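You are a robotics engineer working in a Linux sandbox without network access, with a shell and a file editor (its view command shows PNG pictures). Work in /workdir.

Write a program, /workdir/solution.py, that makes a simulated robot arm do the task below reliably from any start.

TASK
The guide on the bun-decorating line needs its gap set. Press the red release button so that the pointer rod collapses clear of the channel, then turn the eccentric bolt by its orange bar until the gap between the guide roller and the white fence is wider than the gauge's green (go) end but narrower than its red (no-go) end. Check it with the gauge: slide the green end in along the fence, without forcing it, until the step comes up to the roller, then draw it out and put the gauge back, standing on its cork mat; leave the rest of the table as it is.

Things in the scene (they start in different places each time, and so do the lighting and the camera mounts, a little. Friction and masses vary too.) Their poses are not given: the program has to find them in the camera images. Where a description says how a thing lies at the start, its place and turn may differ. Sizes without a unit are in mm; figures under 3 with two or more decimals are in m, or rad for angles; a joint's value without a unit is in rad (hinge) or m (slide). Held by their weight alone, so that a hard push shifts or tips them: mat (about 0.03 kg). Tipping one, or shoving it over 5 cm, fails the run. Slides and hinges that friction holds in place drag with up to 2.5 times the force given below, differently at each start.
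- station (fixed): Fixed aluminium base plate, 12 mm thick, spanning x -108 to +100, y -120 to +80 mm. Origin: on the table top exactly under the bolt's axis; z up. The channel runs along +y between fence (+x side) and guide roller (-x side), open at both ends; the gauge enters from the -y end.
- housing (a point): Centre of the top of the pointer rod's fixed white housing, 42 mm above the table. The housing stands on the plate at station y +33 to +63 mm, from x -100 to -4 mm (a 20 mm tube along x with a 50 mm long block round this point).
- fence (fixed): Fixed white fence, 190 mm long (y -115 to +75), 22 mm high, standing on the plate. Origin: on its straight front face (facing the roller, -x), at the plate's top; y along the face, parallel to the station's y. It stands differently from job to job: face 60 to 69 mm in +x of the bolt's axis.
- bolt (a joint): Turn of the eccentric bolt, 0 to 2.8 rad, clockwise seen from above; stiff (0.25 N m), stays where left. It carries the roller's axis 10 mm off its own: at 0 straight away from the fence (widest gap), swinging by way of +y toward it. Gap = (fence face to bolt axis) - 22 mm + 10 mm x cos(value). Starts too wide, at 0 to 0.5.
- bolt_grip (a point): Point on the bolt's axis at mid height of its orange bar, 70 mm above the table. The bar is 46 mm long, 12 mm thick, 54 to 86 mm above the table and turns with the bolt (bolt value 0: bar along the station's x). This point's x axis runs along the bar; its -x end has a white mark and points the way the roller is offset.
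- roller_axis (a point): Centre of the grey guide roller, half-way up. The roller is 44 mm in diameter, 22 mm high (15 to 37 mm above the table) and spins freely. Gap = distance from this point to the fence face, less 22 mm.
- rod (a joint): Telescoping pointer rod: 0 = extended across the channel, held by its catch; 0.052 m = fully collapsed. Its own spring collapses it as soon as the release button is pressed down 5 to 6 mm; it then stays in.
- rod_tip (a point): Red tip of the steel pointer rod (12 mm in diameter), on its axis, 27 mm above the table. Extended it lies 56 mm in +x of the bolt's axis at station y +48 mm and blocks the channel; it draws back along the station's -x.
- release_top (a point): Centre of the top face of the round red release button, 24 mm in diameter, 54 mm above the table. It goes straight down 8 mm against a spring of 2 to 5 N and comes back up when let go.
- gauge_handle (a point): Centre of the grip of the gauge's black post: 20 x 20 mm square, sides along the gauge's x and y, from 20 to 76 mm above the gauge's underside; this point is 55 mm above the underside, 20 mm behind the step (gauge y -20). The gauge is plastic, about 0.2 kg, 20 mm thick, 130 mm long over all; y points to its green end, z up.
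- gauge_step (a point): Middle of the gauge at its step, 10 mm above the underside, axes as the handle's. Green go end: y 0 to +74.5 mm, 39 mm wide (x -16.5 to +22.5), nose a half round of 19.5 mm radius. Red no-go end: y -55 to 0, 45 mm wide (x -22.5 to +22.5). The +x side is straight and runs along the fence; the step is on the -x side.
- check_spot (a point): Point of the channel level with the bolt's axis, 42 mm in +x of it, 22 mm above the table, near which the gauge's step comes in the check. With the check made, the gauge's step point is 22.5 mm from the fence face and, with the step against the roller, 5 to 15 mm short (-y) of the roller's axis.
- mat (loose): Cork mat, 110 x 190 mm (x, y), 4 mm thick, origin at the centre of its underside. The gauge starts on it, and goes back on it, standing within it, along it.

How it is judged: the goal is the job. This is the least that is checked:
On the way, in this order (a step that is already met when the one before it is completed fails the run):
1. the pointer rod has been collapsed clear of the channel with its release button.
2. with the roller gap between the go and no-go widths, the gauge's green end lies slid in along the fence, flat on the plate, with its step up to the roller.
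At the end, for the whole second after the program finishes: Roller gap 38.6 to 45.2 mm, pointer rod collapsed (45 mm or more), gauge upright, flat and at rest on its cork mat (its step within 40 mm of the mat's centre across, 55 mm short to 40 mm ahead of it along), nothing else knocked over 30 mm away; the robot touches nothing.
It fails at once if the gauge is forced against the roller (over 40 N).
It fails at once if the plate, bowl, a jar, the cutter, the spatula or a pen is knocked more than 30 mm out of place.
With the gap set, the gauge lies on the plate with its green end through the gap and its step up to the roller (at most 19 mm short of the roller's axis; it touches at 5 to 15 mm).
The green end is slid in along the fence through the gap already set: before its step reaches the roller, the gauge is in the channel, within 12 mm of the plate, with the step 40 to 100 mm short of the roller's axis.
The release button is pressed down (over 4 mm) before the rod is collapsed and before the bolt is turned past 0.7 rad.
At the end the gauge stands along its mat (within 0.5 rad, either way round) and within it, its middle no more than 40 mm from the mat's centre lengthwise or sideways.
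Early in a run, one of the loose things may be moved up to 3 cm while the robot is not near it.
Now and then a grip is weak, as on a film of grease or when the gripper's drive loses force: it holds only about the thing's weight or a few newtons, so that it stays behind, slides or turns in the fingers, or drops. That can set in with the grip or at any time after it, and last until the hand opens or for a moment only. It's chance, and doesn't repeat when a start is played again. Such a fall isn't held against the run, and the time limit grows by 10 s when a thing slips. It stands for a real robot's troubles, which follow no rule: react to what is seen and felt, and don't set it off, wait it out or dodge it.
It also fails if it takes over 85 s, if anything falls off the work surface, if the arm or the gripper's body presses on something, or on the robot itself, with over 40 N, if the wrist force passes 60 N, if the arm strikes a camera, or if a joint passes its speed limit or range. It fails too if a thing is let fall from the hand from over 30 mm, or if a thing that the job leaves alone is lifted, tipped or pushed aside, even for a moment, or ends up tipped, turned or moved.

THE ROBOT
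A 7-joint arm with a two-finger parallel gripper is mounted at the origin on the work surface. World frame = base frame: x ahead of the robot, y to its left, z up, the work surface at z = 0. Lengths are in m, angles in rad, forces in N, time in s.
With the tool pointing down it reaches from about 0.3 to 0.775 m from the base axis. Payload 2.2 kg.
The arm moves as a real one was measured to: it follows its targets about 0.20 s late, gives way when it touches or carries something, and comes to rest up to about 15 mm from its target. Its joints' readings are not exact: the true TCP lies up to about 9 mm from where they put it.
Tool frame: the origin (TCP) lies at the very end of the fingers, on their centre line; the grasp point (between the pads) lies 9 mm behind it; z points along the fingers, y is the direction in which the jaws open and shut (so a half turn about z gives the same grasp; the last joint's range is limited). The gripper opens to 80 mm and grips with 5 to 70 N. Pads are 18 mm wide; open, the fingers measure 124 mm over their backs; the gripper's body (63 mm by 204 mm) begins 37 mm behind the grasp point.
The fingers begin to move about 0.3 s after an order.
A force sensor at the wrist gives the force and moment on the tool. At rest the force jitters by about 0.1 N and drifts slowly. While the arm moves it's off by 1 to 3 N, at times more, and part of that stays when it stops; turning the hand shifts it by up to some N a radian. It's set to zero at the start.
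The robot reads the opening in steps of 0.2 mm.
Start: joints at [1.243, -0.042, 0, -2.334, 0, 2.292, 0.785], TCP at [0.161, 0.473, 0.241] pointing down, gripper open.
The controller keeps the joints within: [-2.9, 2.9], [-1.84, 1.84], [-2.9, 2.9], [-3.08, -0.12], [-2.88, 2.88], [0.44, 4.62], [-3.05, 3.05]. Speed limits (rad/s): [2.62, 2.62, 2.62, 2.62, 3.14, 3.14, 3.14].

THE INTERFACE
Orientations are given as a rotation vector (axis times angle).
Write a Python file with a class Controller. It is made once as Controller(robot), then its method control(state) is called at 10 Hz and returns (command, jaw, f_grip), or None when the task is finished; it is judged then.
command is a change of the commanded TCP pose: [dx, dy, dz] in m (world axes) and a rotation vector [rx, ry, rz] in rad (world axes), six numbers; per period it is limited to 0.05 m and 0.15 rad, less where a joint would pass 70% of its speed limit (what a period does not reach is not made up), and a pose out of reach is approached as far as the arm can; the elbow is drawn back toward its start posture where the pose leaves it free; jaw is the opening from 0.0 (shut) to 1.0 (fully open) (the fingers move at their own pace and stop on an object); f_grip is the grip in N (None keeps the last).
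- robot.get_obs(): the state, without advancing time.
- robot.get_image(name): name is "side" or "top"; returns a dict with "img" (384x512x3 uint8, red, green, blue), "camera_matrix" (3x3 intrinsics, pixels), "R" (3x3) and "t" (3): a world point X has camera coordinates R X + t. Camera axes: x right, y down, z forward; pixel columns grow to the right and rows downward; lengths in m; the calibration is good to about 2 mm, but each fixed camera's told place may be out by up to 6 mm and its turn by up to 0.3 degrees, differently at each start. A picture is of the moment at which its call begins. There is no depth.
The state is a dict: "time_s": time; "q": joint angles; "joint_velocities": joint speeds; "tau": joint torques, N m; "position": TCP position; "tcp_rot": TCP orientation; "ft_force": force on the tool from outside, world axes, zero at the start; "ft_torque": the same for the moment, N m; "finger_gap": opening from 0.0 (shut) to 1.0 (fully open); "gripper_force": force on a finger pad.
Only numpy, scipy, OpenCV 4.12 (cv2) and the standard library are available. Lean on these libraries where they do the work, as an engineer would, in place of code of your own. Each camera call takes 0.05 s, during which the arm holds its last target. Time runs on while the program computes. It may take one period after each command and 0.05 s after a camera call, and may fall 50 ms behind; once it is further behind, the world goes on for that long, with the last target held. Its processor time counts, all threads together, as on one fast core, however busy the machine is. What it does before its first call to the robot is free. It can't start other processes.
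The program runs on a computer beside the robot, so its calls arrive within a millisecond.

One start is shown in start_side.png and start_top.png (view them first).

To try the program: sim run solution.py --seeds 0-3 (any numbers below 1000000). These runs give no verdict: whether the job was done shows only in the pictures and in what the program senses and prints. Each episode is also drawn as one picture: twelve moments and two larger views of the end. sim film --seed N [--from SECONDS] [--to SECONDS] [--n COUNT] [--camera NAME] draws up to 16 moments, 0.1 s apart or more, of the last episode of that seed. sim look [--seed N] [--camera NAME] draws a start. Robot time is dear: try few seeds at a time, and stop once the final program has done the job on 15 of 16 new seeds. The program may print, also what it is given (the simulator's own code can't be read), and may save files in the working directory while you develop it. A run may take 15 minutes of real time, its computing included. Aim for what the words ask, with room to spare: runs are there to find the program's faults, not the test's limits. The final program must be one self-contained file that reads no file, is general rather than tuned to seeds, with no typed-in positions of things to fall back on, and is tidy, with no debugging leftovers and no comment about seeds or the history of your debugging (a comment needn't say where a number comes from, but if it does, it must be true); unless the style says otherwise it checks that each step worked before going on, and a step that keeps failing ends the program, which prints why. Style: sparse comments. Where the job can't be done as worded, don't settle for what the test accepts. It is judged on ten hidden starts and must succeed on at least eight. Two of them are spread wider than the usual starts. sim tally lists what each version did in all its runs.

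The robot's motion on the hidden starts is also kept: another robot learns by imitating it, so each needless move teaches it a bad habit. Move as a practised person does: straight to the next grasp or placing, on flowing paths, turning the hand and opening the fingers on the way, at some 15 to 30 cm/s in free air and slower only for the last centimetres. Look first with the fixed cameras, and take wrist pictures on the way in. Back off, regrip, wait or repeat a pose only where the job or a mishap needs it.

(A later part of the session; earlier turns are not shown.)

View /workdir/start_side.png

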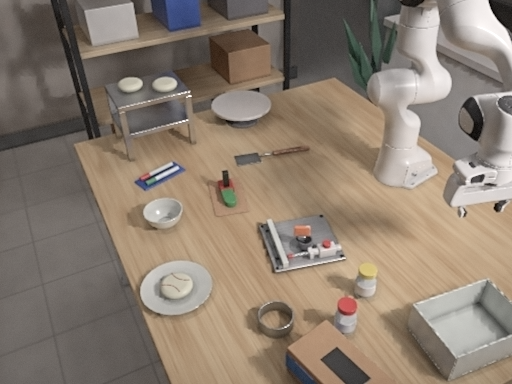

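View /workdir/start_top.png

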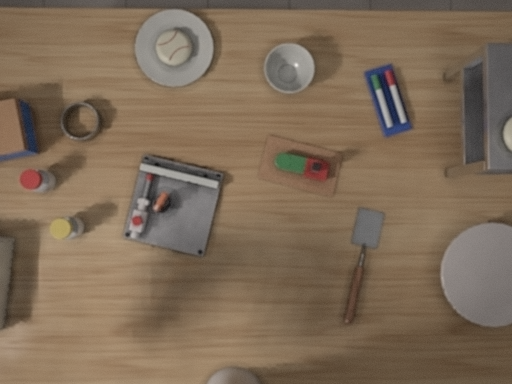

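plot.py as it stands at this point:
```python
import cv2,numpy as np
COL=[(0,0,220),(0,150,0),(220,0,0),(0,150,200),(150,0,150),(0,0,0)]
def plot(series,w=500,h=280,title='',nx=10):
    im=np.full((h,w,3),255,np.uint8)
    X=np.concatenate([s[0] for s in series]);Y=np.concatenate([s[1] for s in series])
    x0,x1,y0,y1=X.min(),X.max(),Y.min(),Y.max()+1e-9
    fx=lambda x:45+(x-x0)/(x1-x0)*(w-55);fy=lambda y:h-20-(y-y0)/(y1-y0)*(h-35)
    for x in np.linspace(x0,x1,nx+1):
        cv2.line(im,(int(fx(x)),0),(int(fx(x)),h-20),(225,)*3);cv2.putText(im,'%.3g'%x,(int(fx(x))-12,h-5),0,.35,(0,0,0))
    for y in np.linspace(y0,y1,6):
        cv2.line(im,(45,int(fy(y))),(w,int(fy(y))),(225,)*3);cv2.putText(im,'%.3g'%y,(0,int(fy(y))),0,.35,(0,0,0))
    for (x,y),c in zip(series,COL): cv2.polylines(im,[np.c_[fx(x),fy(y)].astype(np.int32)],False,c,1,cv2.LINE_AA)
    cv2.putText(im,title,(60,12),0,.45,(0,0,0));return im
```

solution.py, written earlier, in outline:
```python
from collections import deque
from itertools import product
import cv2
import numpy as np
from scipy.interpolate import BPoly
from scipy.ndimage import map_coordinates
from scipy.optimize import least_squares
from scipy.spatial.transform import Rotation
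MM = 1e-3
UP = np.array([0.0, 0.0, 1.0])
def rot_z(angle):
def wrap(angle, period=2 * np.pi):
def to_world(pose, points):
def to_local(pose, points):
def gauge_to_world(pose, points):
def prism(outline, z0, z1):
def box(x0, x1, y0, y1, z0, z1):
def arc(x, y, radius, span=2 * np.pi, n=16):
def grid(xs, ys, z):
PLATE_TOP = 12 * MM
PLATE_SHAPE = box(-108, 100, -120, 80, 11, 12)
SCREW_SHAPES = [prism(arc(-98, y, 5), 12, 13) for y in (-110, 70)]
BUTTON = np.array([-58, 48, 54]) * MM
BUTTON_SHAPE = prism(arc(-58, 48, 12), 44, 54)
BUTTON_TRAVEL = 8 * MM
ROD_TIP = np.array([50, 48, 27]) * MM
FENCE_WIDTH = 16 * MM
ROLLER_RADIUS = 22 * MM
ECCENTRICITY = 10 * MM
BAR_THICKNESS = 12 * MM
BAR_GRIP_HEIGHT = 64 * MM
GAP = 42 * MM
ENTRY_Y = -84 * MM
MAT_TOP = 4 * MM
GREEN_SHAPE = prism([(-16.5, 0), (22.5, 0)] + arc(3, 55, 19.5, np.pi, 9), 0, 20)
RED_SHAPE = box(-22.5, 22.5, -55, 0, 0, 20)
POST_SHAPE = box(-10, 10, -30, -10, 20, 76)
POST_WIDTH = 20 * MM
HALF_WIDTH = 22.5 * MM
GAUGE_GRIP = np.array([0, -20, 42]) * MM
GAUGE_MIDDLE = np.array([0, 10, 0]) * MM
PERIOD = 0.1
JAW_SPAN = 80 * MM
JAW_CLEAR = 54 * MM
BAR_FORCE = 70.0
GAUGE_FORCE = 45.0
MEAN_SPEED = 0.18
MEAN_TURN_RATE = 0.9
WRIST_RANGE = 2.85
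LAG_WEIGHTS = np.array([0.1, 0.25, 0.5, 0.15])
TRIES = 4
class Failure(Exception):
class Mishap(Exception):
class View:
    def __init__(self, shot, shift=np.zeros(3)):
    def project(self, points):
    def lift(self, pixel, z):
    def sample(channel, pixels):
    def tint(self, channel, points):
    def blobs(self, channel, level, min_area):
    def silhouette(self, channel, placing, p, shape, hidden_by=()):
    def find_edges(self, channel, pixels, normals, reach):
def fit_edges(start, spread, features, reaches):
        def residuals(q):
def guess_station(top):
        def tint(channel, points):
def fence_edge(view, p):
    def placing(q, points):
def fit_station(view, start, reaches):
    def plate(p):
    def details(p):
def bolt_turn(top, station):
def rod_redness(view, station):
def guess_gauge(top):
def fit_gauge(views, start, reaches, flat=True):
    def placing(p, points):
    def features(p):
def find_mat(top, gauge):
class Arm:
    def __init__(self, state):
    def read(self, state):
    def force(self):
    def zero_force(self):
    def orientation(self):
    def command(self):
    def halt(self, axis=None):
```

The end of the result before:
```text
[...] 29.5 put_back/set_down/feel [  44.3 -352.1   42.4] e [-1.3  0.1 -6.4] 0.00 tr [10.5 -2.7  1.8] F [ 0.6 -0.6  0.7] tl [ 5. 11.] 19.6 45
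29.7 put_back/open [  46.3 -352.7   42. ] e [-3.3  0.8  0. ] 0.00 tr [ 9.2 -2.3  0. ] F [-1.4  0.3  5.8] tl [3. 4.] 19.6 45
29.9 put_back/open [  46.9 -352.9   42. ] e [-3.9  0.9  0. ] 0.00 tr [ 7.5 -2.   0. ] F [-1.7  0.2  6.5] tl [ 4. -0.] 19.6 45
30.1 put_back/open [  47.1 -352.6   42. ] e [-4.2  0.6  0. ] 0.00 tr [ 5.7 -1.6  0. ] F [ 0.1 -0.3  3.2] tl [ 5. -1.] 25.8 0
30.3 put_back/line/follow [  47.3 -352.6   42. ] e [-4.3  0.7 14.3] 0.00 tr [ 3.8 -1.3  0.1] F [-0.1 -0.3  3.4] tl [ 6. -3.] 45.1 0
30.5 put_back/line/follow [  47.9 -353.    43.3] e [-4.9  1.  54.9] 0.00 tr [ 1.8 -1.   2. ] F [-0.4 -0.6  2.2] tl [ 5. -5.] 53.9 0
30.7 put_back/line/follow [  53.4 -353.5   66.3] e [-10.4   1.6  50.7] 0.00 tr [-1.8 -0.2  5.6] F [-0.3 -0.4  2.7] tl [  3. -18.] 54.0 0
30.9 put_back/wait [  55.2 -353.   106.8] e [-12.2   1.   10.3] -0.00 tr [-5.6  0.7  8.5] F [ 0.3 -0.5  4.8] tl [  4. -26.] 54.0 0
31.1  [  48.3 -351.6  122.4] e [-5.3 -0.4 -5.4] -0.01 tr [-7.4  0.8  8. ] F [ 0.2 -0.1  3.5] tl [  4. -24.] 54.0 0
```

```bash
cd /workdir; cat > ident.py <<'E'
import pickle,numpy as np
from solution import *
DH=[(0,.333,0),(0,0,-1),(0,.316,1),(.0825,0,1),(-.0825,.384,-1),(0,0,1),(.088,0,1)]
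def fk(q):
    R=np.eye(3);p=np.zeros(3);ax=[];og=[]
    for (a,d,al),t in zip(DH,q):
        p=p+R[:,0]*a;R=R@Rotation.from_rotvec([al*np.pi/2,0,0]).as_matrix();p=p+R[:,2]*d;R=R@rot_z(t);ax.append(R[:,2]);og.append(p)
    p=p+R[:,2]*.2194;ax=np.array(ax)
    return p,np.vstack([np.cross(ax,p-np.array(og)).T,ax.T])
def hand(y,t=(0,0)):return Rotation.from_rotvec([*t,0])*Rotation.from_matrix(rot_z(y)@np.diag([1,-1,-1]))
L,_,_=pickle.load(open('exp1.pkl','rb'))
print(fk(L[0][0]['q'])[0],L[0][0]['position'])
sets=[]
sets.append(dict(q=np.array([s['q'] for s,c,j in L]),p=np.array([s['position'] for s,c,j in L]),R=[Rotation.from_rotvec(s['tcp_rot']) for s,c,j in L],cp=np.array([c[:3] for s,c,j in L]),cR=[hand(c[3]) for s,c,j in L],F=np.array([s['ft_force'] for s,c,j in L])))
G=pickle.load(open('logs/s2.pkl','rb'))['log'];tt=np.zeros(2);cR=[]
for r in G:
    tt=np.clip(tt-.12*r['tilt'],-.04,.04);cR.append(hand(r['ref'][3]+r['trim'][3],tt))
sets.append(dict(q=np.array([r['q'] for r in G]),p=np.array([r['pose'][:3] for r in G]),R=[hand(r['pose'][3],r['tilt']) for r in G],cp=np.array([(r['ref']+r['trim'])[:3] for r in G]),cR=cR,F=np.array([r['raw'] for r in G])))
np.set_printoptions(precision=2,suppress=True,linewidth=200)
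W=np.array([1,1,1,.3,.3,.1])
for S in sets:
    q=S['q'];n=len(q);s=np.zeros((n,7))
    for k in range(1,n-1): s[k]=np.clip(s[k-1]+(q[k+1]-q[k-1])/2/0.0006,-1,1)
    A=[];b=[]
    for k in range(8,n-1):
        if np.linalg.norm(S['F'][k])>1.5 or np.linalg.norm(q[k+1]-q[k-1])<.002: continue
        J=fk(q[k])[1]
        E=[np.r_[S['cp'][k-i]-S['p'][k],(S['cR'][k-i]*S['R'][k].inv()).as_rotvec()] for i in range(1,6)]
        A.append(np.column_stack([J*s[k],J[:,[1,3]]]+[E[2]-E[i] for i in(0,1,3,4)])*W[:,None]);b.append(E[2]*W)
    A=np.vstack(A);b=np.concatenate(b);x=np.linalg.lstsq(A,b,rcond=None)[0]
    print(x[:7]*1e3,x[7:9]*1e3,x[9:],(A@x-b).reshape(-1,6).std(0)*1e3/W, (A[:,9:]@x[9:]-b).reshape(-1,6).std(0)*1e3/W)
E
python3 ident.py
```

```text
[0.16083394 0.47297829 0.24062572] [0.160834   0.47297848 0.24082572]
[ 0.45  4.38  0.66  3.33 11.49  8.69  9.97] [-2.25 -0.36] [ 0.44 -0.65  0.93 -0.41] [ 3.19  2.44  2.6   5.21  7.89 11.41] [ 3.82  2.88  3.31  7.22  8.34 10.05]
[-4.92  6.25 -3.32  5.16 12.21 10.2  10.24] [-2.58  1.36] [ 0.22 -0.37  0.44 -0.17] [4.05 3.3  3.33 5.66 6.95 8.71] [ 5.86  4.1   3.73  8.37  8.36 11.47]
```

```bash
cd /workdir; cat > id2.py <<'E'
exec(open('ident.py').read().split("W=np.array")[0])
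from plot import plot
ims=[]
for S in sets:
    q=S['q'];n=len(q);qc=[]
    for k in range(n):
        z=q[k].copy();free=[0,1,3,4,5,6]
        J=fk(z)[1]
        E=np.r_[S['cp'][max(k-2,0)]*.5+S['cp'][max(k-3,0)]*.5-S['p'][k],.5*(S['cR'][max(k-2,0)]*S['R'][k].inv()).as_rotvec()+.5*(S['cR'][max(k-3,0)]*S['R'][k].inv()).as_rotvec()]
        e=np.zeros(7);e[free]=np.linalg.solve(J[:,free],E);qc.append(e)
    e=np.array(qc)*1e3;v=np.gradient(q,axis=0)*10;t=np.arange(n)/10
    ims.append(np.vstack([plot([(t,np.clip(e[:,j],-30,30)),(t,np.clip(v[:,j]*60,-20,20)),(t,0*t)],w=900,h=220,title=f'j{j+1}') for j in range(7)]))
cv2.imwrite('rect.png',np.hstack(ims))
E
python3 id2.py
```

View /workdir/rect.png

```text
[0.16083394 0.47297829 0.24062572] [0.160834   0.47297848 0.24082572]
```

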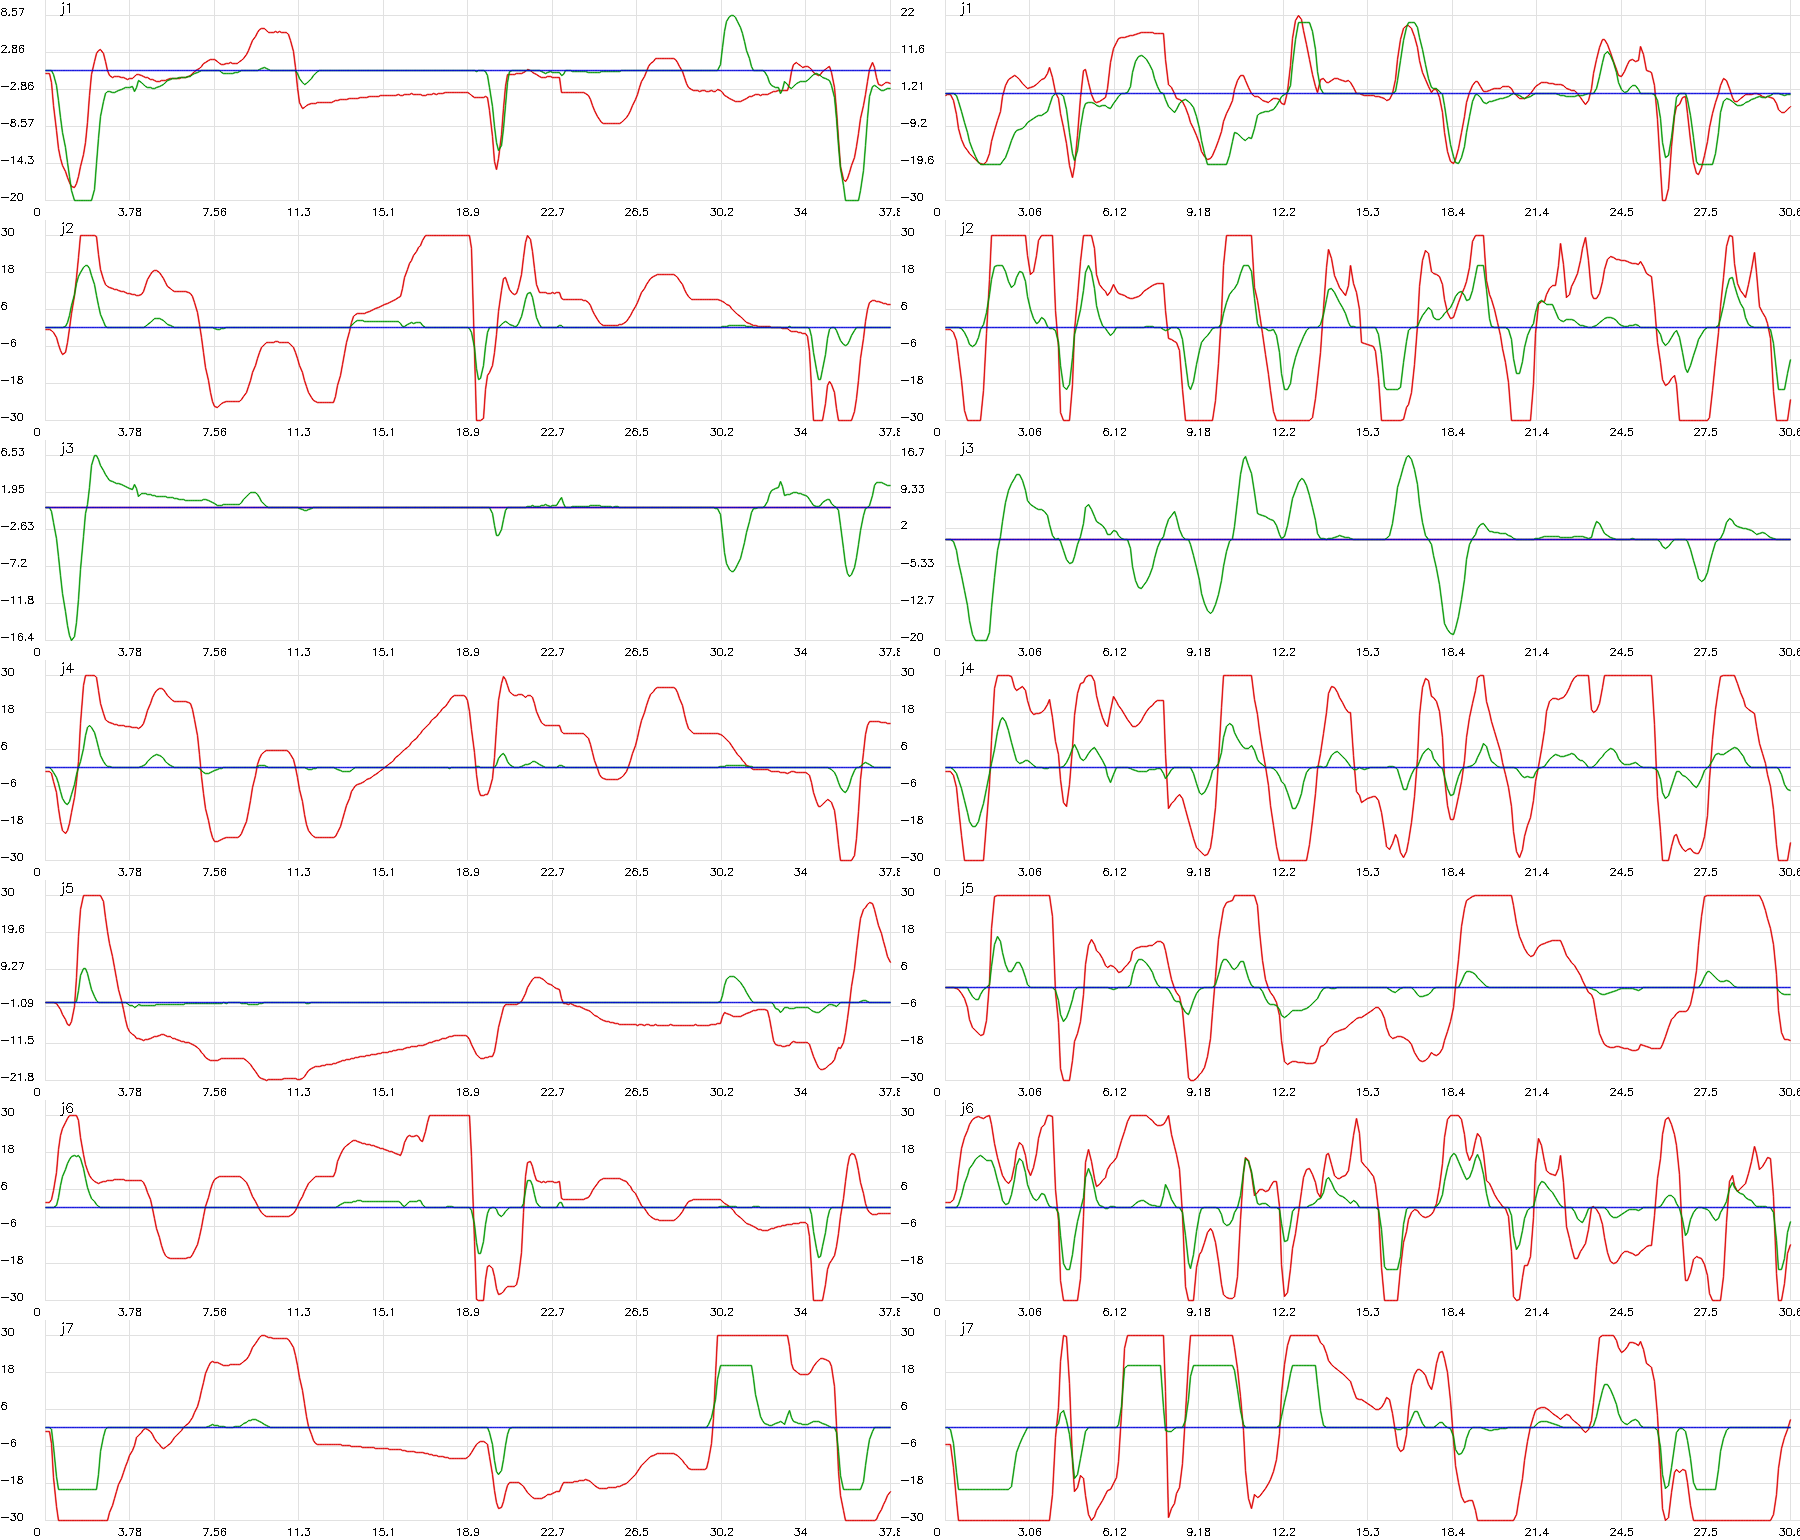

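```bash
cd /workdir; cat > id3.py <<'E'
exec(open('ident.py').read().split("W=np.array")[0])
W=np.array([1,1,1,.25,.25,.1])
Js=[];Ss=[];Es=[];Fs=[];Vs=[];id_=[]
for m,S in enumerate(sets):
    q=S['q'];n=len(q);s=np.zeros((n,7))
    for k in range(1,n-1): s[k]=np.clip(s[k-1]+(q[k+1]-q[k-1])/2/0.0005,-1,1)
    for k in range(8,n-1):
        v=(q[k+1]-q[k-1])*5
        if np.linalg.norm(S['F'][k])>4 or np.linalg.norm(v[[1,3,5]])<.02: continue
        Js.append(fk(q[k])[1]);Ss.append(s[k]);Fs.append(np.r_[0,0,S['F'][k][2]*(S['F'][k][2]<-1.5),0,0,0]);Vs.append(v);id_.append(m)
        Es.append([np.r_[S['cp'][k-i]-S['p'][k],(S['cR'][k-i]*S['R'][k].inv()).as_rotvec()] for i in range(1,7)])
Js,Ss,Es,Fs,Vs,id_=map(np.array,(Js,Ss,Es,Fs,Vs,id_))
def res(x):
    kx=np.r_[[x[0]]*3,[x[1]]*3];K=np.einsum('nij,i,nik->njk',Js,kx,Js)+np.diag(np.array([40,30,50,25,35,25,10])*x[2])
    tau=Ss*x[3:10]+x[10:17]-np.einsum('nij,ni->nj',Js,Fs)
    e=np.einsum('nij,nj->ni',Js,np.linalg.solve(K,tau[...,None])[...,0])
    w=np.r_[x[17:22],1-x[17:22].sum()]
    return np.einsum('i,nij->nj',w,Es)-e
x0=np.r_[450,15,1,[1]*4,[.4]*3,[0]*7,.1,.25,.4,.15,.05]
f=lambda x:np.r_[(res(x)*W).ravel()*1e3,(x[0]-450)/20,(x[2]-1)*10,x[10:17]*10,np.diff(np.r_[x[17:22],1-x[17:22].sum()],2)*20]
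r=least_squares(f,x0,x_scale=np.maximum(abs(x0),.2));print(r.x);R=res(r.x)*1e3
for m in(0,1):print(R[id_==m].std(0))
E
python3 id3.py
```

```text
[0.16083394 0.47297829 0.24062572] [0.160834   0.47297848 0.24082572]
[375.32  15.4    1.08   0.31   1.28   0.24   1.11   0.85   0.65   0.27  -0.02  -0.85   0.39   0.58   0.03   0.17  -0.15   0.09   0.19   0.32   0.41   0.24]
[ 2.17  1.59  2.27  3.94  4.63 11.49]
[ 2.83  1.81  2.35  4.12  6.69 10.41]
```

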